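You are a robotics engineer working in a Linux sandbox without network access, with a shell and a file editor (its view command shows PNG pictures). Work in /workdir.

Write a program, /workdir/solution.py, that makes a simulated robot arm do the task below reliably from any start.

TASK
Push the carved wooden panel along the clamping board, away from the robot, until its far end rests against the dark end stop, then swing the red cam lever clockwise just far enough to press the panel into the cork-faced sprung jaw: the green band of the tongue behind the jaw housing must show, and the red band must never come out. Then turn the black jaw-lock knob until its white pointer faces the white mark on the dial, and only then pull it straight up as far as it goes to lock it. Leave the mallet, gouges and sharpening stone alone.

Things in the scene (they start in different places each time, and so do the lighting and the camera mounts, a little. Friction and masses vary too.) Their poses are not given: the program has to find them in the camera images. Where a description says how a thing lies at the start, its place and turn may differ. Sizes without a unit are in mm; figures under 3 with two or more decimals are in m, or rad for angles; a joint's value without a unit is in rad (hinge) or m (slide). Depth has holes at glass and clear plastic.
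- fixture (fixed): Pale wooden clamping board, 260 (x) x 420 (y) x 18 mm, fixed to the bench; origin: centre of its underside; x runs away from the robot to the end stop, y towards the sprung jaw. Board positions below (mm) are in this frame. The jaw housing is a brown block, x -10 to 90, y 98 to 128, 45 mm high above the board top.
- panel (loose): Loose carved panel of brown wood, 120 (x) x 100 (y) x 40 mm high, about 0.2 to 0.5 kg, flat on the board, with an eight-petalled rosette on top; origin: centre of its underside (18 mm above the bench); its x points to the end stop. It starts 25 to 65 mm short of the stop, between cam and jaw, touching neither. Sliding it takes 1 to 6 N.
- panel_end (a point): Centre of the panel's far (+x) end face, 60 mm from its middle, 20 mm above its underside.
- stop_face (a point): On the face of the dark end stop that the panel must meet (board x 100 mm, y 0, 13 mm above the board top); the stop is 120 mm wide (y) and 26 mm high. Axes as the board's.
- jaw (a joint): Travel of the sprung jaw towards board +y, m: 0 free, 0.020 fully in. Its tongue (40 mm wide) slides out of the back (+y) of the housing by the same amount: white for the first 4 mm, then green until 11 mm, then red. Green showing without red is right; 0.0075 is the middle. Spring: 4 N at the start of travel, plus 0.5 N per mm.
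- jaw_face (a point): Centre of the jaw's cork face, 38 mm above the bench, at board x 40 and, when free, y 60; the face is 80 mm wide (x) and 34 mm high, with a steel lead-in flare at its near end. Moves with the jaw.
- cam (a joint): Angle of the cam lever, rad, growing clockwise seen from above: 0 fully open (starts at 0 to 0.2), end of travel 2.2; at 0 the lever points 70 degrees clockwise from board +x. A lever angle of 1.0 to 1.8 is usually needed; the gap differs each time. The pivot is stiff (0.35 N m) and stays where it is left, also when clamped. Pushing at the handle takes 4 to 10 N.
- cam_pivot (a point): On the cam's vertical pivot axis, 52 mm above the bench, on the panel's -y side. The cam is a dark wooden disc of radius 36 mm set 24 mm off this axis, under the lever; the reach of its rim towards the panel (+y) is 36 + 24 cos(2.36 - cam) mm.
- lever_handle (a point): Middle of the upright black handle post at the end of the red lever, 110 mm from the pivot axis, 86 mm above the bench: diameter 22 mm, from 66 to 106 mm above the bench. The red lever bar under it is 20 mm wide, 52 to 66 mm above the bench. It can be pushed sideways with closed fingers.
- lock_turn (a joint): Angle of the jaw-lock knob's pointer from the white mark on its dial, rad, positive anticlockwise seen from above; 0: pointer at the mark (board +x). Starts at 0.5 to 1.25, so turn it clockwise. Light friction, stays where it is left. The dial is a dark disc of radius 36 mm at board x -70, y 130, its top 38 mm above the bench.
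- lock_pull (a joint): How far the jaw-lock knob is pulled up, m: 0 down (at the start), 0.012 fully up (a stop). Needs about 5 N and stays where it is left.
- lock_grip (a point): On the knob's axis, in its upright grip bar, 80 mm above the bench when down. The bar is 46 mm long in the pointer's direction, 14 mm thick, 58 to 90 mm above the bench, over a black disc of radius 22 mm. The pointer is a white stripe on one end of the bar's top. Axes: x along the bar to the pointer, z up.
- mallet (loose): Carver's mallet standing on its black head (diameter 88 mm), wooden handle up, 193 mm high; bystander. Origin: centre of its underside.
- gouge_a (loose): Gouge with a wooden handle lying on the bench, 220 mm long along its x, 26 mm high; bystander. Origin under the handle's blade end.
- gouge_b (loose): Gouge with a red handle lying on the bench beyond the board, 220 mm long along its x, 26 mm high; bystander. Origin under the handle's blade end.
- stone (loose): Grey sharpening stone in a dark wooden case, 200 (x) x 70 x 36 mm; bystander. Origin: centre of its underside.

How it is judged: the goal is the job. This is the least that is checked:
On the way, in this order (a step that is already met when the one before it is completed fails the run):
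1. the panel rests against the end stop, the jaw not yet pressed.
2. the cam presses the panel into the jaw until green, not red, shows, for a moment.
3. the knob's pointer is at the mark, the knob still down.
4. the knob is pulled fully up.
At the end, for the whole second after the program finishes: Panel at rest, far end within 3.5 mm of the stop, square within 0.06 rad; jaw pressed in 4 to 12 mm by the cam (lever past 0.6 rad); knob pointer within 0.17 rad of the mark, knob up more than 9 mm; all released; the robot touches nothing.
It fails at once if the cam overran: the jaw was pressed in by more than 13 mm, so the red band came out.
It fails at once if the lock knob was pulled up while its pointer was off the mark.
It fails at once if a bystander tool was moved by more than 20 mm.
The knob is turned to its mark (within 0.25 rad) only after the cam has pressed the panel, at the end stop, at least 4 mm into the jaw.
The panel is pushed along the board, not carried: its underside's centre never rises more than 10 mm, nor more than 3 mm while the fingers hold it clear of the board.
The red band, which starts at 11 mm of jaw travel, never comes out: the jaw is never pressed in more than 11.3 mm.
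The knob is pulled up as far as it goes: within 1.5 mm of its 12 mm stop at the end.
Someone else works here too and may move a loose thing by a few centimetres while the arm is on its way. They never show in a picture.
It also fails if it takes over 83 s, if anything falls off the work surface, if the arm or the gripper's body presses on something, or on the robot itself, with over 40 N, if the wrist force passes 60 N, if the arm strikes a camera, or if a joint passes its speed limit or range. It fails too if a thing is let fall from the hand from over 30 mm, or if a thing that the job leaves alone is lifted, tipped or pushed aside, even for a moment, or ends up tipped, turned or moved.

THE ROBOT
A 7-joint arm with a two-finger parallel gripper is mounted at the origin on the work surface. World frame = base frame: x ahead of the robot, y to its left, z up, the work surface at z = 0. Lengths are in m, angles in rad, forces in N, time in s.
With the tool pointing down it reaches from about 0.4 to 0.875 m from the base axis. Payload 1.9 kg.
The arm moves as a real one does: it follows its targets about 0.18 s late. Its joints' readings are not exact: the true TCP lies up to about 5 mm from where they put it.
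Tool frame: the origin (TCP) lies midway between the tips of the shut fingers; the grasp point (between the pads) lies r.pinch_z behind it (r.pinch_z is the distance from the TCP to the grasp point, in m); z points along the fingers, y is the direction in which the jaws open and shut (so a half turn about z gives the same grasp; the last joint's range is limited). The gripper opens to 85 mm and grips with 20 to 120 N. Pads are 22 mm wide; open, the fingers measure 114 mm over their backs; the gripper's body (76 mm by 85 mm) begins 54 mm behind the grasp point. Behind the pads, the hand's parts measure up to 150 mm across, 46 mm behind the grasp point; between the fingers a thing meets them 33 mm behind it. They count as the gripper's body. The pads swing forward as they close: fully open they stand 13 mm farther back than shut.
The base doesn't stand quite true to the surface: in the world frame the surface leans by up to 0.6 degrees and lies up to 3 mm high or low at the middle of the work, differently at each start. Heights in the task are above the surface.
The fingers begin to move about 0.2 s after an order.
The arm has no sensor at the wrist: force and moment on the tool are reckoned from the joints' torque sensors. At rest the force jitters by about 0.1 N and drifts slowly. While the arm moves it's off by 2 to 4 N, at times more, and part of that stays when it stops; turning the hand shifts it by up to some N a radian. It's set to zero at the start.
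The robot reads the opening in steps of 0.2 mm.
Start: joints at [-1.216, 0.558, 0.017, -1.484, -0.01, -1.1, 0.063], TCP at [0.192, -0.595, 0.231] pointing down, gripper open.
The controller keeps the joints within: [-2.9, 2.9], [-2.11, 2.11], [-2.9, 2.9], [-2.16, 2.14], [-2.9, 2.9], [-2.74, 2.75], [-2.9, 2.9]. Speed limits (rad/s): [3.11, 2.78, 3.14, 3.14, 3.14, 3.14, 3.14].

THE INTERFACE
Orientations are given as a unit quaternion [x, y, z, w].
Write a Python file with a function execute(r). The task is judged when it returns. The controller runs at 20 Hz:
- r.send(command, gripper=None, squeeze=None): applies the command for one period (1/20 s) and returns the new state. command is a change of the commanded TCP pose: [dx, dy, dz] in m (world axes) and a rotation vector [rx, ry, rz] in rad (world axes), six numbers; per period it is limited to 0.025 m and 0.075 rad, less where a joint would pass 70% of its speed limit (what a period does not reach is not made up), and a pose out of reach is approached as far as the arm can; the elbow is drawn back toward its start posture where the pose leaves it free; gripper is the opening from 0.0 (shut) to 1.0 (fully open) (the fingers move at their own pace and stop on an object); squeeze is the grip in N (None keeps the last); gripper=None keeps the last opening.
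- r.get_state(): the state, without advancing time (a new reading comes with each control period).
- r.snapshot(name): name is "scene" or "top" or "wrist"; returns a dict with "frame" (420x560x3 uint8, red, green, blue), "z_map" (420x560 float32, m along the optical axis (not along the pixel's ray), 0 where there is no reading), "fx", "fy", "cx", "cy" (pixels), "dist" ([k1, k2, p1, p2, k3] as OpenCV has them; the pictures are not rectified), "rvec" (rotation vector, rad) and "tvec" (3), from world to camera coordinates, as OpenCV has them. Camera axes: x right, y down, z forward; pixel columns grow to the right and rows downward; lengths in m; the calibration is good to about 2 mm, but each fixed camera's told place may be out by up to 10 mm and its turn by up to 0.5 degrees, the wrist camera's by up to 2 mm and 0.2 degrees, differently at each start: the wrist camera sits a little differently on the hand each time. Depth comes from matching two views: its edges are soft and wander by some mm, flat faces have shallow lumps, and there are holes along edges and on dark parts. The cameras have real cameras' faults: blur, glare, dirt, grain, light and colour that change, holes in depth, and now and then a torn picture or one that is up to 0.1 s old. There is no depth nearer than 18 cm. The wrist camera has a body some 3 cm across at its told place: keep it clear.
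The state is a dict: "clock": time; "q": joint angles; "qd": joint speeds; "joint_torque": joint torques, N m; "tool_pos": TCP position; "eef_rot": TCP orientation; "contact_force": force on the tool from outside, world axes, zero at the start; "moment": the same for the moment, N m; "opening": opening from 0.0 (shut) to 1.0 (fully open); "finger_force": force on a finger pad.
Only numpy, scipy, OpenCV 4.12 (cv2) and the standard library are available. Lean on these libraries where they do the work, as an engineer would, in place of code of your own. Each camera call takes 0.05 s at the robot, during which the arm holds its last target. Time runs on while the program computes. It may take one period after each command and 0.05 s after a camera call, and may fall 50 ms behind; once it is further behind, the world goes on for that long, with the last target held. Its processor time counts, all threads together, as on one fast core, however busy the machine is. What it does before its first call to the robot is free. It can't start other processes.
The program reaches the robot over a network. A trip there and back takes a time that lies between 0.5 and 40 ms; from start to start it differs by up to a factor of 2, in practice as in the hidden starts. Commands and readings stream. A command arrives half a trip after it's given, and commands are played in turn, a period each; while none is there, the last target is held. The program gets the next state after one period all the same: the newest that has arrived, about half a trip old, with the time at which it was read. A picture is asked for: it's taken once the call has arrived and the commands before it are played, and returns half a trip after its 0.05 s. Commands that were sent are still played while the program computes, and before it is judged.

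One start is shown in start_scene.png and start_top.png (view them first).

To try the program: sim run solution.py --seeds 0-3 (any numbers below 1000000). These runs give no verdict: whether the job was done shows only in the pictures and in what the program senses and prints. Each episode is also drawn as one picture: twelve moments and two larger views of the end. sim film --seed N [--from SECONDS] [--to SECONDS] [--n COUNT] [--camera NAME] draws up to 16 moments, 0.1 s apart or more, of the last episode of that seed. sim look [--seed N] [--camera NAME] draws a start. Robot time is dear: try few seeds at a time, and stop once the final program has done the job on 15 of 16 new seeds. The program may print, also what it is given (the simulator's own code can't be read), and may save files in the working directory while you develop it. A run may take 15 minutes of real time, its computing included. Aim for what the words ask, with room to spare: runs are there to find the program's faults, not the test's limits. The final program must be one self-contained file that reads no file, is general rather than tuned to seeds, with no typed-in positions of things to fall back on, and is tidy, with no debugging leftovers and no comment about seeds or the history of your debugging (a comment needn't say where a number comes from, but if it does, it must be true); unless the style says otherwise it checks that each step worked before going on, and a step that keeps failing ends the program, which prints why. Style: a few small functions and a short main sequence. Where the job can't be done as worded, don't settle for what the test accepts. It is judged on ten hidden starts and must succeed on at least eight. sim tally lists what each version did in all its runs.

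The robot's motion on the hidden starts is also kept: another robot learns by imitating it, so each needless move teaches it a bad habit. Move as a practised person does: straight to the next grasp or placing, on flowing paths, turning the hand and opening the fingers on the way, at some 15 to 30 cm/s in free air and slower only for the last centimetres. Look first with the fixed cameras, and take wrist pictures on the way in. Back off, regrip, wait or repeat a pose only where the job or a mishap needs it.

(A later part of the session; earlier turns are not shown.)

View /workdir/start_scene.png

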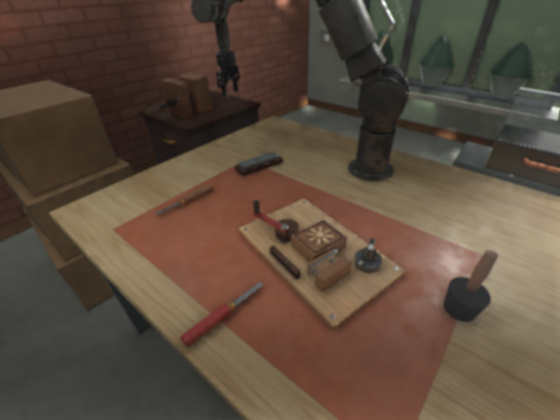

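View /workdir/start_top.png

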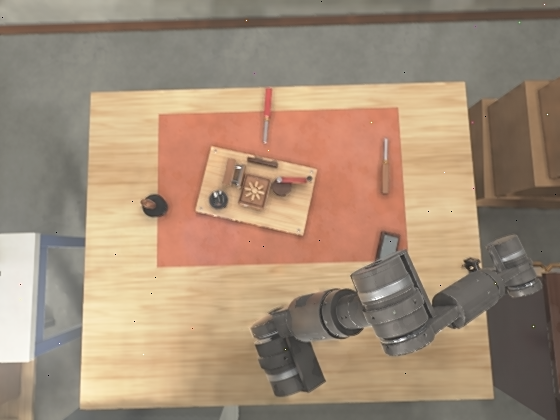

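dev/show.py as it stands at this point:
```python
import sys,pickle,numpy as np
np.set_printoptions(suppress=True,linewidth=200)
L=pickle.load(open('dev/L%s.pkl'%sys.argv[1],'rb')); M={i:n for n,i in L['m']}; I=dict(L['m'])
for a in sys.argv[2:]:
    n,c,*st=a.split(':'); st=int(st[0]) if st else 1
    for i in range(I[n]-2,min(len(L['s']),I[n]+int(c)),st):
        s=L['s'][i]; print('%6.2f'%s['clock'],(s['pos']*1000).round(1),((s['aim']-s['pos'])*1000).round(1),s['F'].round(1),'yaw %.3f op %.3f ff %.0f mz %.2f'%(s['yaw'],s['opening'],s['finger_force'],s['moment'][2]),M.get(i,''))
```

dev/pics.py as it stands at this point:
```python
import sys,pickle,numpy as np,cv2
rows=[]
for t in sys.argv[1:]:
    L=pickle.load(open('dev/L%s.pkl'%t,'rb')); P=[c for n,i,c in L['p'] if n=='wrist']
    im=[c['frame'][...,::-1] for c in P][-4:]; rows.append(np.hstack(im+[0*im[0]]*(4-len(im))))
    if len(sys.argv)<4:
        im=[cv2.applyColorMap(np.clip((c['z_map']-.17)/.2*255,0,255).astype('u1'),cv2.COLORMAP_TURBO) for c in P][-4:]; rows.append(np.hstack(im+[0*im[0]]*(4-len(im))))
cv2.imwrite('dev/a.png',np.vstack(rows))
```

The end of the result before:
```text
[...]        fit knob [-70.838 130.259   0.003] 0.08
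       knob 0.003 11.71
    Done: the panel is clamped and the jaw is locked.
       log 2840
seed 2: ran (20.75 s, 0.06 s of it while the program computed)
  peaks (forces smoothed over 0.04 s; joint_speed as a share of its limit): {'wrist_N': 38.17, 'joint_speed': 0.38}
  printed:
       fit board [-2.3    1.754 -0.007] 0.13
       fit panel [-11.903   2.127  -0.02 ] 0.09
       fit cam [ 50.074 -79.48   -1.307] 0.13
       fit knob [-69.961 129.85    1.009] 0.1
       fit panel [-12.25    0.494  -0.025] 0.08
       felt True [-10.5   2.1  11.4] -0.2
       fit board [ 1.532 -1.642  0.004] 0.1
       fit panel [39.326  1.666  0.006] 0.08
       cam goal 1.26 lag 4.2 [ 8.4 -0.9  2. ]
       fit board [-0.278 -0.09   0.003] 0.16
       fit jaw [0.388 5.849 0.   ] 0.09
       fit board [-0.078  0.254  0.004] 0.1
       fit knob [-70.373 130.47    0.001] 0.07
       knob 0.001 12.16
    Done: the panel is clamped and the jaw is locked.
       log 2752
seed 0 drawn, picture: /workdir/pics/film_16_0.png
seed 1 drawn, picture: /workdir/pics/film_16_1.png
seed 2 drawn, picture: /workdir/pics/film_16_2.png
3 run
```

```bash
cd /workdir; python3 dev/show.py 2840 felt:16 swing:60:2 grip:70;  python3 dev/show.py 2752  swung:12 grip:70; python3 dev/pics.py 5561 2840 2752
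```

View /workdir/dev/a.png

```text
  7.55 [-31.6  -1.5  30.7] [ 3.1  0.3 -0.7] [-8.4  1.7  4.4] yaw 0.000 op 0.449 ff 3 mz 0.57 
  7.60 [-31.6  -1.5  30.7] [ 3.7  0.3 -0.7] [-10.4   2.2   6.8] yaw 0.000 op 0.449 ff 4 mz 0.60 
  7.65 [-31.6  -1.5  30.7] [-4.  0.  0.] [-12.5   2.   10.2] yaw 0.000 op 0.449 ff 6 mz 0.56 felt
  7.70 [-31.6  -1.5  30.6] [-8.   0.   0.1] [-8.4  1.7  5.3] yaw 0.000 op 0.449 ff 4 mz 0.55 
  7.75 [-31.6  -1.5  30.7] [-11.9  -0.    0.1] [-3.9 -0.2 -1.6] yaw 0.000 op 0.449 ff 2 mz 0.50 
  7.80 [-31.6  -1.4  30.5] [-11.9  -0.1   0.2] [-1.1  0.1  0.2] yaw -0.000 op 0.449 ff 1 mz 0.48 
  7.85 [-32.8  -1.2  30. ] [-10.7  -0.3   0.7] [ 0.7  1.  -1.4] yaw -0.000 op 0.449 ff 0 mz 0.50 
  7.90 [-36.5  -1.3  29.7] [-7.1 -0.2  1. ] [-0.5  0.5 -1.9] yaw -0.000 op 0.449 ff 0 mz 0.46 
  7.95 [-39.4  -1.4  30. ] [-4.1 -0.1  1.7] [ 0.4 -0.9 -0.8] yaw 0.000 op 0.449 ff 0 mz 0.39 
  8.00 [-40.9  -1.4  30.5] [-2.7 -0.   3.9] [ 0.8 -0.2 -1.1] yaw 0.000 op 0.449 ff 0 mz 0.44 
  8.05 [-41.7  -1.5  31.2] [-1.9 -0.   7.7] [-0.7  0.5 -1.2] yaw 0.002 op 0.449 ff 0 mz 0.45 
  8.10 [-41.8  -1.5  32.3] [-1.8  0.  12.8] [-0.2  0.3 -1.6] yaw 0.006 op 0.449 ff 0 mz 0.46 
  8.15 [-41.4  -1.4  34.4] [-2.2 -0.1 18.6] [ 0.9  1.9 -1.8] yaw 0.013 op 0.449 ff 0 mz 0.56 
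  8.20 [-42.2  -1.6  38. ] [-1.4  0.1 24.8] [-0.4  1.3 -2.8] yaw 0.023 op 0.449 ff 0 mz 0.51 
  8.25 [-43.6  -1.8  43.4] [ 0.   0.3 30.9] [-1.4  1.4 -2.3] yaw 0.036 op 0.449 ff 0 mz 0.53 
  8.30 [-44.9  -1.4  50.3] [ 1.3 -0.1 37.1] [ 0.   0.2 -3. ] yaw 0.053 op 0.449 ff 0 mz 0.43 
  8.35 [-46.2  -1.   58.7] [ 2.7 -0.4 42.2] [-2.3  0.7 -2.5] yaw 0.078 op 0.449 ff 0 mz 0.44 
  8.40 [-48.   -0.9  68.4] [ 4.4 -0.6 46. ] [ 0.2  1.5 -2.8] yaw 0.107 op 0.449 ff 0 mz 0.52 
  9.87 [ 125.5 -169.4  112.2] [ -6.5  -6.3 -31.2] [-4.2  2.9 -2.1] yaw 1.385 op 0.000 ff 0 mz 0.43 
  9.97 [ 123.2 -167.7   96.5] [ -9.5  -9.6 -16.5] [-0.6  0.3 -1.5] yaw 1.424 op 0.000 ff 0 mz 0.37 swing
 10.07 [ 118.6 -171.4   88. ] [-14.1  -9.   -8. ] [-0.4 -0.2 -0.1] yaw 1.441 op 0.000 ff 0 mz 0.34 
 10.17 [ 111.2 -178.1   82. ] [-15.9  -6.4  -2. ] [ 0.7 -0.3  0.4] yaw 1.442 op 0.000 ff 0 mz 0.29 
 10.27 [ 102.2 -182.5   79.1] [-16.3  -5.7   0.9] [2.4 2.5 2.7] yaw 1.420 op -0.000 ff 2 mz 0.30 
 10.37 [  92.8 -187.3   79.8] [-16.7  -3.6   0.2] [ 3.5  3.  -0.6] yaw 1.379 op -0.000 ff 2 mz 0.27 
 10.47 [  83.3 -191.6   80.8] [-17.2  -1.2  -0.8] [ 3.9  2.9 -1.3] yaw 1.328 op -0.000 ff 2 mz 0.34 
 10.57 [  73.7 -194.2   81.1] [-17.6   0.4  -1.1] [ 3.5  1.9 -0.7] yaw 1.268 op -0.000 ff 1 mz 0.37 
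 10.67 [  63.8 -195.8   81.2] [-17.9   2.   -1.2] [4.  1.8 0.1] yaw 1.200 op -0.000 ff 1 mz 0.40 
 10.77 [  53.8 -196.8   81.3] [-18.    3.7  -1.3] [3.5 1.4 0.5] yaw 1.126 op -0.000 ff 1 mz 0.47 
 10.87 [  43.8 -196.7   81.3] [-17.9   5.5  -1.3] [5.3 0.1 0.8] yaw 1.048 op -0.000 ff 2 mz 0.36 
 10.97 [  33.8 -195.8   81.4] [-17.7   7.2  -1.4] [5.9 1.2 1.2] yaw 0.969 op -0.000 ff 2 mz 0.45 
 11.07 [  23.9 -194.    81.5] [-17.3   8.9  -1.5] [ 5.7 -0.9 -0.1] yaw 0.891 op -0.000 ff 2 mz 0.39 
 11.17 [  14.2 -191.3   81.5] [-16.7  10.5  -1.5] [ 5.8 -1.   1.7] yaw 0.816 op -0.000 ff 2 mz 0.44 
 11.27 [   4.8 -187.7   81.5] [-16.1  12.   -1.5] [ 6.  -1.1 -0.2] yaw 0.747 op -0.000 ff 2 mz 0.46 
 11.37 [  -4.  -183.4   81.6] [-15.4  13.6  -1.6] [ 8.3 -2.   1. ] yaw 0.686 op -0.000 ff 2 mz 0.40 
 11.47 [ -12.2 -178.2   81.7] [-14.5  14.7  -1.7] [ 9.  -2.9 -0.1] yaw 0.636 op -0.000 ff 2 mz 0.37 
 11.57 [ -20.  -172.4   81.8] [-9.5 11.4 -1.8] [ 9.3 -3.  -1.2] yaw 0.599 op -0.000 ff 3 mz 0.38 
 11.67 [ -25.7 -167.6   82.1] [-3.8  6.6 -2.1] [ 7.4 -4.  -1.9] yaw 0.578 op -0.000 ff 3 mz 0.37 
 11.77 [ -28.  -165.5   82.2] [-1.5  4.5 -2.2] [ 8.7 -2.3 -2.5] yaw 0.569 op -0.000 ff 3 mz 0.48 
 11.87 [ -28.5 -165.    82.2] [-1.   4.  -2.2] [ 8.1 -4.   1. ] yaw 0.565 op -0.000 ff 3 mz 0.35 
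 11.97 [ -28.6 -165.    82.1] [-0.9  4.  -2.1] [ 8.7 -4.1  1.5] yaw 0.564 op -0.000 ff 3 mz 0.33 
 12.07 [ -28.8 -165.    82.1] [-0.7  4.  -2.1] [ 8.9 -4.3  1.6] yaw 0.563 op -0.000 ff 3 mz 0.31 
 12.17 [ -28.8 -165.    82.1] [ 4.3 -6.8 -0. ] [ 8.6 -4.2  1. ] yaw 0.563 op -0.000 ff 3 mz 0.33 
 12.27 [ -30.9 -166.8   82.1] [ 8.5 -8.3  0. ] [ 1.5 -0.1  0.5] yaw 0.563 op -0.000 ff 0 mz 0.50 
 12.37 [ -28.9 -173.    84.3] [ 6.6 -2.1 -1.2] [ 1.4 -0.8  0.1] yaw 0.558 op 0.000 ff 0 mz 0.57 
 12.47 [ -25.3 -175.3   84.9] [3.  0.3 5.4] [ 2.3 -0.4  1.6] yaw 0.558 op 0.000 ff 0 mz 0.55 
 12.57 [ -24.9 -175.    85.7] [ 2.6 -0.1 18.9] [2.1 0.2 1. ] yaw 0.567 op 0.000 ff 0 mz 0.58 
 12.67 [ -25.6 -174.7   91.3] [ 3.3 -0.4 34.6] [ 2.3 -0.1  0.4] yaw 0.584 op 0.000 ff 0 mz 0.53 
 12.77 [ -24.9 -174.8  107.6] [ 3.   6.1 42.5] [ 2.  -0.2 -1.4] yaw 0.608 op 0.000 ff 0 mz 0.53 
 12.87 [ -23.8 -173.5  130.2] [ 3.5 29.4 31. ] [2.3 0.4 0.3] yaw 0.636 op 0.000 ff 0 mz 0.54 
 15.43 [-69.4 130.1  69.3] [-0.6 -0.1 -2.3] [ 1.1 -0.1  0.8] yaw 1.089 op 0.449 ff 0 mz 0.41 
 15.48 [-69.2 130.   69.1] [-0.8 -0.  -2.1] [ 0.8 -0.6  1. ] yaw 1.089 op 0.449 ff 0 mz 0.40 
 15.53 [-69.1 130.   69.1] [-0.1  0.  -0. ] [-0.   0.1 -0.5] yaw 1.089 op 0.449 ff 0 mz 0.40 grip
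 15.58 [-69.2 129.9  69.2] [ 0.1  0.1 -0.1] [-0.4 -0.  -0.8] yaw 1.089 op 0.449 ff 0 mz 0.42 
 15.63 [-69.3 129.8  69.2] [ 0.1  0.1 -0.1] [-0.7 -0.2 -0.9] yaw 1.089 op 0.449 ff 0 mz 0.42 
 15.68 [-69.4 129.7  69.3] [ 0.   0.1 -0.2] [-0.6  0.4 -0.9] yaw 1.089 op 0.449 ff 0 mz 0.46 
 15.73 [-69.5 129.6  69.3] [ 0.   0.2 -0.2] [-0.8  0.6 -1. ] yaw 1.089 op 0.394 ff 0 mz 0.48 
 15.78 [-69.6 129.4  69.3] [ 0.   0.2 -0.2] [-1.   0.9 -1.3] yaw 1.089 op 0.309 ff 0 mz 0.50 
 15.83 [-69.7 129.3  69.4] [ 0.   0.2 -0.3] [-1.2  0.9 -1.3] yaw 1.089 op 0.220 ff 0 mz 0.53 
 15.88 [-69.5 128.9  69.6] [-0.4  0.5 -0.5] [ 9.2 -0.1 -0.5] yaw 1.089 op 0.156 ff 31 mz 0.52 
 15.93 [-69.5 128.7  69.6] [ 0.9  0.2 -0.5] [ 9.9  5.1 -2.3] yaw 1.089 op 0.156 ff 31 mz 0.54 
 15.98 [-69.6 128.8  69.7] [ 1.1  0.5 -0.5] [11.9  3.5 -3.7] yaw 1.090 op 0.156 ff 31 mz 0.51 
 16.03 [-69.7 128.7  69.7] [ 1.2  0.4 -0.6] [12.5  4.9 -4.3] yaw 1.090 op 0.156 ff 31 mz 0.55 turn
 16.08 [-69.6 128.6  69.6] [ 1.2  0.5 -0.5] [12.3  5.6  1.3] yaw 1.090 op 0.156 ff 32 mz 0.51 
 16.13 [-69.4 128.7  69.6] [ 1.   0.5 -0.5] [8.3 3.6 3.4] yaw 1.088 op 0.156 ff 32 mz 0.48 
 16.18 [-69.4 128.7  69.6] [ 0.8  0.4 -0.5] [6.6 4.4 6.7] yaw 1.086 op 0.156 ff 32 mz 0.55 
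 16.23 [-69.3 128.7  69.6] [ 0.6  0.4 -0.5] [6.1 4.1 7.6] yaw 1.079 op 0.156 ff 32 mz 0.52 
 16.28 [-69.3 128.7  69.6] [ 0.6  0.4 -0.5] [6.8 5.1 7. ] yaw 1.066 op 0.156 ff 32 mz 0.54 
 16.33 [-69.3 128.7  69.6] [ 0.7  0.5 -0.5] [6.5 3.5 6.8] yaw 1.049 op 0.156 ff 32 mz 0.47 
 16.38 [-69.3 128.7  69.6] [ 0.7  0.4 -0.5] [7.1 3.3 5.2] yaw 1.027 op 0.156 ff 32 mz 0.48 
 16.43 [-69.3 128.7  69.6] [ 0.7  0.3 -0.5] [7.9 4.  5.8] yaw 1.001 op 0.156 ff 32 mz 0.51 
 16.48 [-69.3 128.7  69.6] [ 0.8  0.4 -0.5] [7.6 4.  4.8] yaw 0.970 op 0.156 ff 32 mz 0.49 
 16.53 [-69.2 128.7  69.6] [ 0.7  0.4 -0.5] [7.8 5.6 6.6] yaw 0.937 op 0.156 ff 32 mz 0.60 
 16.58 [-69.2 128.7  69.6] [ 0.8  0.6 -0.5] [8.3 4.2 7. ] yaw 0.899 op 0.156 ff 32 mz 0.48 
 16.63 [-69.2 128.7  69.6] [ 0.8  0.4 -0.5] [7.9 5.4 6.6] yaw 0.859 op 0.156 ff 32 mz 0.62 
 16.68 [-69.2 128.7  69.6] [ 0.8  0.5 -0.5] [7.8 3.3 7.4] yaw 0.816 op 0.156 ff 32 mz 0.49 
 16.73 [-69.1 128.7  69.6] [ 0.7  0.4 -0.5] [8.2 4.1 7.3] yaw 0.771 op 0.156 ff 32 mz 0.54 
 16.78 [-69.1 128.6  69.6] [ 0.8  0.4 -0.5] [8.  2.4 7.3] yaw 0.724 op 0.156 ff 32 mz 0.42 
 16.83 [-69.  128.6  69.6] [ 0.8  0.3 -0.5] [8.1 5.4 8. ] yaw 0.675 op 0.156 ff 32 mz 0.65 
 16.88 [-69.  128.6  69.6] [ 0.8  0.6 -0.5] [8.3 3.5 7.4] yaw 0.626 op 0.156 ff 32 mz 0.50 
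 16.93 [-69.  128.6  69.6] [ 0.8  0.4 -0.5] [8.1 5.2 8.3] yaw 0.576 op 0.156 ff 32 mz 0.63 
 16.98 [-68.9 128.6  69.6] [ 0.8  0.5 -0.4] [7.4 3.4 8.5] yaw 0.526 op 0.156 ff 32 mz 0.52 
 17.03 [-68.9 128.6  69.6] [ 0.7  0.4 -0.4] [9.9 4.3 8.8] yaw 0.476 op 0.156 ff 32 mz 0.54 
 17.08 [-68.9 128.5  69.6] [ 1.   0.4 -0.4] [8.9 3.6 7.6] yaw 0.426 op 0.156 ff 32 mz 0.50 
 17.13 [-68.8 128.5  69.5] [ 0.9  0.4 -0.4] [8.4 5.4 9.3] yaw 0.377 op 0.156 ff 32 mz 0.65 
 17.18 [-68.8 128.5  69.5] [ 0.8  0.6 -0.4] [8.6 5.4 7.9] yaw 0.330 op 0.156 ff 32 mz 0.65 
 17.23 [-68.8 128.5  69.5] [ 0.8  0.6 -0.4] [8.7 4.1 8.8] yaw 0.285 op 0.156 ff 32 mz 0.54 
 17.28 [-68.7 128.5  69.5] [ 0.8  0.4 -0.4] [8.8 3.3 9.7] yaw 0.242 op 0.156 ff 32 mz 0.48 
 17.33 [-68.7 128.4  69.5] [ 0.9  0.3 -0.4] [8.9 3.9 8. ] yaw 0.201 op 0.156 ff 32 mz 0.55 
 17.38 [-68.7 128.4  69.5] [ 0.9  0.4 -0.4] [8.6 3.5 8.7] yaw 0.163 op 0.156 ff 32 mz 0.49 
 17.43 [-68.6 128.4  69.5] [ 0.8  0.4 -0.4] [8.3 3.8 9.7] yaw 0.129 op 0.156 ff 32 mz 0.50 
 17.48 [-68.6 128.4  69.5] [ 0.8  0.4 -0.4] [8.9 4.  9.4] yaw 0.098 op 0.156 ff 32 mz 0.53 
 17.53 [-68.6 128.3  69.5] [ 0.9  0.4 -0.4] [8.4 4.3 9.6] yaw 0.072 op 0.156 ff 32 mz 0.55 
 17.58 [-68.6 128.3  69.5] [ 0.8  0.4 -0.4] [9.1 4.4 9.9] yaw 0.050 op 0.156 ff 32 mz 0.55 
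 17.63 [-68.6 128.3  69.5] [ 0.9  0.4 -0.4] [8.1 4.6 9.6] yaw 0.033 op 0.156 ff 32 mz 0.56 
 17.68 [-68.6 128.3  69.5] [ 0.8  0.5 -0.4] [8.1 4.2 8.6] yaw 0.021 op 0.156 ff 32 mz 0.52 
 17.73 [-68.6 128.3  69.5] [0.8 0.4 1.1] [8.5 4.7 9.4] yaw 0.012 op 0.156 ff 32 mz 0.57 pull
 17.78 [-68.6 128.3  69.5] [0.8 0.5 2.6] [ 8.9  5.7 10.2] yaw 0.006 op 0.156 ff 32 mz 0.66 
 17.83 [-68.6 128.3  69.5] [0.9 0.6 4.1] [ 8.9  5.4 10.9] yaw 0.001 op 0.156 ff 32 mz 0.65 
 17.88 [-68.7 128.3  69.5] [1.  0.5 5.6] [11.4  4.9  8.9] yaw -0.003 op 0.156 ff 32 mz 0.59 
 17.93 [-68.8 128.4  69.7] [1.2 0.4 6.9] [12.3  1.6 -4.1] yaw -0.005 op 0.156 ff 30 mz 0.58 
 17.98 [-68.8 128.5  70.3] [1.3 0.1 7.8] [12.3 -0.1 -5.6] yaw -0.004 op 0.156 ff 30 mz 0.52 
 18.03 [-68.8 128.5  71.3] [ 1.2 -0.   8.3] [13.6  0.1 -5.8] yaw -0.004 op 0.156 ff 30 mz 0.55 
 18.08 [-68.8 128.5  72.6] [1.4 0.  8.5] [13.1 -0.3 -5.9] yaw -0.004 op 0.156 ff 30 mz 0.50 
 18.13 [-68.8 128.5  74.2] [ 1.3 -0.   7.6] [13.9 -1.4 -5.6] yaw -0.004 op 0.156 ff 30 mz 0.42 
 18.18 [-68.8 128.5  75.7] [ 1.4 -0.1  6.6] [13.2 -1.4 -5.4] yaw -0.004 op 0.156 ff 30 mz 0.43 
 18.23 [-68.8 128.5  77.1] [ 1.3 -0.2  5.8] [11.7 -2.2 -5. ] yaw -0.004 op 0.156 ff 30 mz 0.37 
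 18.28 [-68.8 128.6  78.2] [ 1.1 -0.2  5.3] [11.8 -1.4 -5.2] yaw -0.004 op 0.156 ff 30 mz 0.48 
 18.33 [-68.7 128.6  79.1] [ 1.1 -0.2  5. ] [ 9.8 -2.2 -5.1] yaw -0.004 op 0.156 ff 30 mz 0.41 
 18.38 [-68.7 128.6  79.9] [ 0.9 -0.2  4.8] [ 9.1 -1.9 -4.8] yaw -0.004 op 0.156 ff 30 mz 0.45 
 18.43 [-68.7 128.6  80.6] [ 0.9 -0.2  4.7] [ 8.  -2.1 -5.6] yaw -0.004 op 0.156 ff 30 mz 0.48 
 18.48 [-68.6 128.7  81.2] [ 0.8 -0.2  4.7] [ 7.3 -2.8 -5.5] yaw -0.004 op 0.156 ff 30 mz 0.45 
 18.53 [-68.6 128.7  81.9] [ 0.8 -0.3  4.7] [  7.3  -3.5 -17.2] yaw -0.004 op 0.156 ff 29 mz 0.49 
 18.58 [-68.6 128.9  82.1] [ 0.7 -0.5 -0.2] [  8.   -6.7 -33.9] yaw -0.004 op 0.156 ff 27 mz 0.47 release
 18.63 [-68.6 128.9  82.1] [ 0.7 -0.7 -0.2] [  6.9  -7.6 -32.3] yaw -0.004 op 0.156 ff 27 mz 0.48 
 18.68 [-68.6 128.8  81.9] [ 0.7 -0.7 -0. ] [  6.9  -6.3 -16.2] yaw -0.004 op 0.156 ff 29 mz 0.48 
 18.73 [-68.5 128.7  81.7] [ 0.6 -0.6  0.2] [ 6.2 -5.2 -2.8] yaw -0.004 op 0.156 ff 31 mz 0.41 
 18.78 [-68.7 128.9  81.3] [ 0.9 -0.6  0.5] [ 2.2 -1.7 -1.5] yaw -0.004 op 0.211 ff 0 mz 0.45 
 18.83 [-69.3 128.9  80.9] [ 0.8 -0.2  0.9] [ 2.7 -2.5 -0.5] yaw -0.003 op 0.298 ff 0 mz 0.40 
 18.88 [-69.8 129.   80.8] [ 0.7 -0.4  1. ] [ 2.3 -3.  -0.6] yaw -0.002 op 0.385 ff 0 mz 0.37 
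 18.93 [-69.6 129.2  81.1] [ 0.6 -0.6  1.7] [ 2.5 -3.3 -0.2] yaw -0.001 op 0.447 ff 0 mz 0.34 
 18.98 [-69.6 129.3  81.5] [ 0.5 -0.5  3.9] [ 3.1 -3.3 -0.1] yaw -0.000 op 0.449 ff 0 mz 0.35 
 11.26 [ -21.1 -170.5   81.1] [-1.1  4.5 -1.1] [ 8.8 -0.7  1.8] yaw 0.654 op -0.000 ff 3 mz -0.09 
 11.31 [ -21.1 -170.5   81.2] [-1.1  4.5 -1.2] [ 8.4 -0.9  2. ] yaw 0.653 op -0.000 ff 3 mz -0.09 
 11.36 [ -21.2 -170.5   81.2] [ 2.5 -3.2 -0. ] [ 8.6 -1.1  1.4] yaw 0.653 op -0.000 ff 3 mz -0.11 swung
 11.41 [ -21.2 -170.5   81.2] [ 5.  -6.4 -0. ] [ 7.9 -1.2  1.3] yaw 0.653 op -0.000 ff 3 mz -0.13 
 11.46 [ -21.6 -171.1   81.1] [ 7.8 -8.8  0. ] [0.4 0.5 1.9] yaw 0.651 op -0.000 ff 0 mz -0.06 
 11.51 [ -23.5 -173.    81.2] [ 9.6 -7.  -0. ] [0.5 0.8 0.5] yaw 0.650 op -0.000 ff 0 mz 0.04 
 11.56 [ -23.4 -175.9   82. ] [ 9.6 -4.1 -0.8] [-0.8  0.8  0.5] yaw 0.647 op 0.000 ff 0 mz -0.05 
 11.61 [ -20.8 -178.6   82.9] [ 6.9 -1.4 -0.7] [0.1 0.6 1.6] yaw 0.645 op 0.000 ff 0 mz -0.03 
 11.66 [ -18.2 -180.1   83.3] [4.4 0.2 1.7] [ 1.6 -0.5  1.4] yaw 0.646 op 0.000 ff 0 mz -0.01 
 11.71 [ -16.8 -180.7   83.3] [3.  0.7 6.2] [ 1.5 -0.8  1.6] yaw 0.648 op 0.000 ff 0 mz -0.03 
 11.76 [ -16.3 -180.5   83.7] [ 2.5  0.6 12.2] [2.  0.8 2.2] yaw 0.652 op 0.000 ff 0 mz 0.07 
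 11.81 [ -16.6 -180.3   84.3] [ 2.8  0.3 19.9] [1.8 0.9 1.4] yaw 0.656 op 0.000 ff 0 mz 0.07 
 11.86 [ -17.1 -180.1   86.4] [ 3.2  0.1 27.7] [-0.4  1.5 -0.7] yaw 0.661 op 0.000 ff 0 mz -0.04 
 11.91 [ -17.2 -180.1   91.1] [ 3.3  0.1 34.8] [ 0.8 -0.   0.6] yaw 0.667 op 0.000 ff 0 mz -0.03 
 14.68 [-69.5 131.2  69. ] [-0.5 -1.2 -2. ] [0.7 0.2 0.6] yaw 1.014 op 0.449 ff 0 mz 0.00 
 14.72 [-69.5 131.5  68.8] [-0.5 -1.5 -1.8] [1.1 0.1 0.4] yaw 1.014 op 0.449 ff 0 mz 0.02 
 14.78 [-69.5 131.8  68.7] [-0.  -0.2  0.1] [-1.   1.2 -0.1] yaw 1.013 op 0.449 ff 0 mz 0.03 grip
 14.82 [-69.4 131.5  68.7] [-0.2  0.4  0.1] [-0.9 -0.2  0.2] yaw 1.012 op 0.449 ff 0 mz -0.05 
 14.88 [-69.3 131.   68.8] [-0.1  0.5 -0. ] [-0.6  0.3  1. ] yaw 1.010 op 0.449 ff 0 mz -0.01 
 14.93 [-69.4 130.8  68.9] [ 0.   0.2 -0.1] [-0.9  0.6  0.5] yaw 1.009 op 0.449 ff 0 mz 0.01 
 14.97 [-69.5 130.8  69. ] [ 0.   0.1 -0.2] [-0.8  1.   0.7] yaw 1.009 op 0.394 ff 0 mz 0.03 
 15.03 [-69.6 130.7  69. ] [ 0.   0.1 -0.2] [-1.3  0.8  0.7] yaw 1.009 op 0.309 ff 0 mz -0.01 
 15.07 [-69.7 130.6  69.1] [-0.1  0.2 -0.3] [-1.4  1.5  0.8] yaw 1.009 op 0.220 ff 0 mz 0.03 
 15.12 [-70.1 130.5  69.1] [ 0.3  0.2 -0.4] [-2.2  4.   5.2] yaw 1.009 op 0.156 ff 31 mz -0.10 
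 15.18 [-70.2 130.5  69.2] [-0.1  0.4 -0.4] [0.3 3.1 3.3] yaw 1.009 op 0.156 ff 31 mz -0.13 
 15.22 [-70.2 130.5  69.2] [ 0.1  0.3 -0.4] [1.8 3.8 1.3] yaw 1.009 op 0.156 ff 31 mz -0.10 
 15.28 [-70.2 130.5  69.2] [ 0.2  0.4 -0.4] [ 3.7  3.9 -1.7] yaw 1.009 op 0.156 ff 30 mz -0.10 turn
 15.32 [-70.3 130.5  69.2] [ 0.4  0.4 -0.5] [ 5.1  4.6 -3.6] yaw 1.009 op 0.156 ff 30 mz -0.05 
 15.38 [-70.3 130.4  69.3] [ 0.6  0.5 -0.5] [ 7.   5.2 -3.4] yaw 1.008 op 0.156 ff 30 mz -0.00 
 15.43 [-70.4 130.4  69.4] [ 0.8  0.6 -0.6] [ 9.8  6.2 -3. ] yaw 1.006 op 0.156 ff 30 mz 0.07 
 15.47 [-70.5 130.4  69.4] [ 1.1  0.7 -0.7] [11.1  7.6 -1.6] yaw 0.998 op 0.156 ff 30 mz 0.04 
 15.53 [-70.4 130.4  69.4] [ 1.   0.7 -0.7] [ 7.1  5.5 -1.6] yaw 0.985 op 0.156 ff 30 mz 0.01 
 15.57 [-70.3 130.4  69.4] [ 0.6  0.6 -0.6] [3.8 5.1 4.5] yaw 0.967 op 0.156 ff 31 mz -0.01 
 15.62 [-70.3 130.4  69.4] [ 0.4  0.5 -0.6] [5.2 5.3 3.3] yaw 0.944 op 0.156 ff 31 mz 0.03 
 15.68 [-70.2 130.4  69.4] [ 0.5  0.5 -0.6] [7.  4.9 3.4] yaw 0.917 op 0.156 ff 31 mz 0.09 
 15.72 [-70.2 130.3  69.4] [ 0.7  0.5 -0.6] [6.3 4.1 2.8] yaw 0.885 op 0.156 ff 31 mz -0.02 
 15.78 [-70.2 130.3  69.4] [ 0.6  0.4 -0.6] [6.6 5.  1.9] yaw 0.850 op 0.156 ff 31 mz 0.03 
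 15.82 [-70.2 130.3  69.4] [ 0.6  0.5 -0.6] [6.1 6.3 2.5] yaw 0.812 op 0.156 ff 31 mz 0.04 
 15.88 [-70.1 130.2  69.4] [ 0.6  0.7 -0.6] [6.8 6.2 3.7] yaw 0.771 op 0.156 ff 31 mz 0.09 
 15.93 [-70.1 130.2  69.4] [ 0.6  0.7 -0.6] [5.9 5.9 3.9] yaw 0.727 op 0.156 ff 31 mz 0.01 
 15.97 [-70.1 130.2  69.4] [ 0.6  0.6 -0.6] [7.2 5.1 4.1] yaw 0.681 op 0.156 ff 31 mz 0.05 
 16.02 [-70.  130.1  69.4] [ 0.7  0.6 -0.6] [6.3 5.6 3.8] yaw 0.633 op 0.156 ff 31 mz 0.00 
 16.07 [-70.  130.1  69.4] [ 0.6  0.6 -0.6] [6.6 5.3 4.2] yaw 0.585 op 0.156 ff 31 mz 0.02 
 16.12 [-70.  130.   69.4] [ 0.6  0.6 -0.6] [6.7 5.3 4. ] yaw 0.536 op 0.156 ff 31 mz 0.01 
 16.18 [-70.  130.   69.4] [ 0.6  0.6 -0.6] [8.2 6.3 5.2] yaw 0.486 op 0.156 ff 31 mz 0.13 
 16.23 [-69.9 129.9  69.3] [ 0.8  0.7 -0.6] [7.3 4.3 3.7] yaw 0.437 op 0.156 ff 31 mz 0.02 
 16.27 [-69.9 129.9  69.3] [ 0.7  0.5 -0.6] [7.7 5.3 3.7] yaw 0.388 op 0.156 ff 31 mz 0.08 
 16.32 [-69.9 129.8  69.3] [ 0.7  0.6 -0.5] [6.  5.9 3.5] yaw 0.340 op 0.156 ff 31 mz -0.03 
 16.38 [-69.9 129.8  69.3] [ 0.6  0.6 -0.5] [6.9 5.7 4. ] yaw 0.294 op 0.156 ff 31 mz 0.02 
 16.43 [-69.8 129.7  69.3] [ 0.7  0.6 -0.5] [7.3 7.  3.9] yaw 0.250 op 0.156 ff 31 mz 0.07 
 16.48 [-69.8 129.7  69.3] [ 0.7  0.7 -0.5] [8.1 5.5 4.7] yaw 0.208 op 0.156 ff 31 mz 0.09 
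 16.52 [-69.8 129.7  69.2] [ 0.8  0.6 -0.5] [7.2 4.9 3.9] yaw 0.170 op 0.156 ff 31 mz 0.03 
 16.57 [-69.8 129.6  69.2] [ 0.7  0.5 -0.5] [5.1 6.4 4.7] yaw 0.134 op 0.156 ff 31 mz -0.11 
 16.62 [-69.8 129.6  69.2] [ 0.5  0.7 -0.5] [6.  5.9 3.2] yaw 0.102 op 0.156 ff 31 mz -0.03 
 16.68 [-69.8 129.6  69.2] [ 0.6  0.6 -0.4] [7.6 6.3 3.6] yaw 0.075 op 0.156 ff 31 mz 0.08 
 16.73 [-69.8 129.5  69.2] [ 0.8  0.7 -0.4] [6.9 5.6 3.7] yaw 0.052 op 0.156 ff 31 mz 0.02 
 16.77 [-69.8 129.5  69.2] [ 0.7  0.6 -0.4] [6.4 5.8 3.8] yaw 0.035 op 0.156 ff 31 mz -0.02 
 16.82 [-69.8 129.5  69.2] [ 0.6  0.6 -0.4] [6.2 5.7 4.1] yaw 0.022 op 0.156 ff 31 mz -0.01 
 16.88 [-69.8 129.5  69.2] [0.6 0.6 1.1] [6.5 5.9 4.2] yaw 0.014 op 0.156 ff 31 mz -0.00 pull
 16.93 [-69.8 129.5  69.2] [0.7 0.6 2.6] [6.6 5.5 4.7] yaw 0.009 op 0.156 ff 31 mz -0.01 
 16.98 [-69.9 129.5  69.2] [0.7 0.6 4.1] [9.  6.1 2.7] yaw 0.006 op 0.156 ff 31 mz 0.04 
 17.02 [-70.  129.5  69.2] [1.  0.6 5.6] [11.3  6.7  0.5] yaw 0.003 op 0.156 ff 31 mz 0.02 
 17.07 [-70.  129.5  69.3] [1.2 0.6 7. ] [12.6  4.4 -4.6] yaw -0.000 op 0.156 ff 30 mz 0.02 
 17.12 [-70.1 129.7  69.7] [1.3 0.3 8. ] [14.   0.3 -4.8] yaw -0.003 op 0.156 ff 30 mz -0.01 
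 17.18 [-70.  129.7  70.7] [1.4 0.  8.6] [13.9  0.1 -5. ] yaw -0.005 op 0.156 ff 30 mz -0.03 
 17.23 [-70.  129.6  72.1] [1.4 0.1 8.7] [13.1  2.6 -4.6] yaw -0.006 op 0.156 ff 30 mz -0.04 
 17.27 [-70.  129.6  73.6] [1.3 0.3 7.8] [13.6  2.7 -4.8] yaw -0.006 op 0.156 ff 30 mz 0.03 
 17.32 [-70.  129.6  75.1] [1.4 0.3 6.9] [12.   3.  -3.9] yaw -0.006 op 0.156 ff 30 mz -0.06 
 17.38 [-70.  129.6  76.5] [1.2 0.3 6.1] [11.8  3.  -4.3] yaw -0.006 op 0.156 ff 30 mz -0.03 
 17.43 [-70.  129.5  77.6] [1.2 0.3 5.6] [12.2  4.2 -5.3] yaw -0.006 op 0.156 ff 30 mz 0.05 
 17.48 [-70.  129.5  78.5] [1.2 0.5 5.3] [12.   5.3 -6. ] yaw -0.007 op 0.156 ff 30 mz 0.06 
 17.52 [-70.  129.4  79.3] [1.2 0.6 5.1] [11.5  7.2 -4.9] yaw -0.007 op 0.156 ff 30 mz 0.04 
 17.57 [-70.  129.4  80. ] [1.1 0.8 5. ] [10.7  8.1 -4.7] yaw -0.008 op 0.156 ff 30 mz 0.01 
 17.62 [-70.  129.3  80.7] [1.1 0.9 4.9] [11.1  9.3 -4.7] yaw -0.008 op 0.156 ff 30 mz 0.09 
 17.68 [-70.  129.2  81.4] [1.1 1.  4.8] [ 10.5  10.6 -13.5] yaw -0.009 op 0.156 ff 29 mz 0.03 
 17.73 [-70.1 129.1  81.7] [ 1.1  1.2 -0.3] [ 10.5  10.  -36.4] yaw -0.010 op 0.156 ff 26 mz -0.00 release
 17.77 [-70.2 129.1  81.8] [ 1.2  1.  -0.4] [ 10.3   9.3 -36.8] yaw -0.010 op 0.156 ff 26 mz -0.02 
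 17.82 [-70.2 129.5  81.7] [ 1.1  0.6 -0.3] [ 11.5   4.4 -29.1] yaw -0.009 op 0.156 ff 27 mz -0.08 
 17.88 [-70.3 129.7  81.6] [ 1.2  0.2 -0.2] [ 12.1   0.1 -23.6] yaw -0.006 op 0.156 ff 27 mz -0.10 
 17.93 [-70.4 130.   81.6] [ 1.4 -0.3 -0.3] [2.1 0.9 1.1] yaw -0.005 op 0.211 ff 0 mz -0.01 
 17.98 [-70.5 129.9  81.5] [ 0.3  0.1 -0.1] [-0.1 -0.3  0.9] yaw -0.005 op 0.298 ff 0 mz -0.00 
 18.02 [-70.4 130.   81.2] [-0.1 -0.1  0.2] [ 1.3 -0.5  0.9] yaw -0.003 op 0.385 ff 0 mz 0.05 
 18.07 [-70.4 130.3  81.1] [-0.1 -0.4  1.3] [ 0.5 -0.   1.3] yaw -0.002 op 0.447 ff 0 mz 0.00 
 18.12 [-70.2 130.8  81.3] [-0.3 -0.8  3.6] [0.3 0.5 0.8] yaw -0.001 op 0.449 ff 0 mz -0.01 
 18.18 [-69.8 131.   81.9] [-0.6 -1.1  7.3] [0.8 0.9 1.2] yaw -0.000 op 0.449 ff 0 mz 0.02 
 18.23 [-69.6 130.8  83. ] [-0.8 -0.9 12.1] [0.6 1.  1.4] yaw -0.000 op 0.449 ff 0 mz 0.00
```

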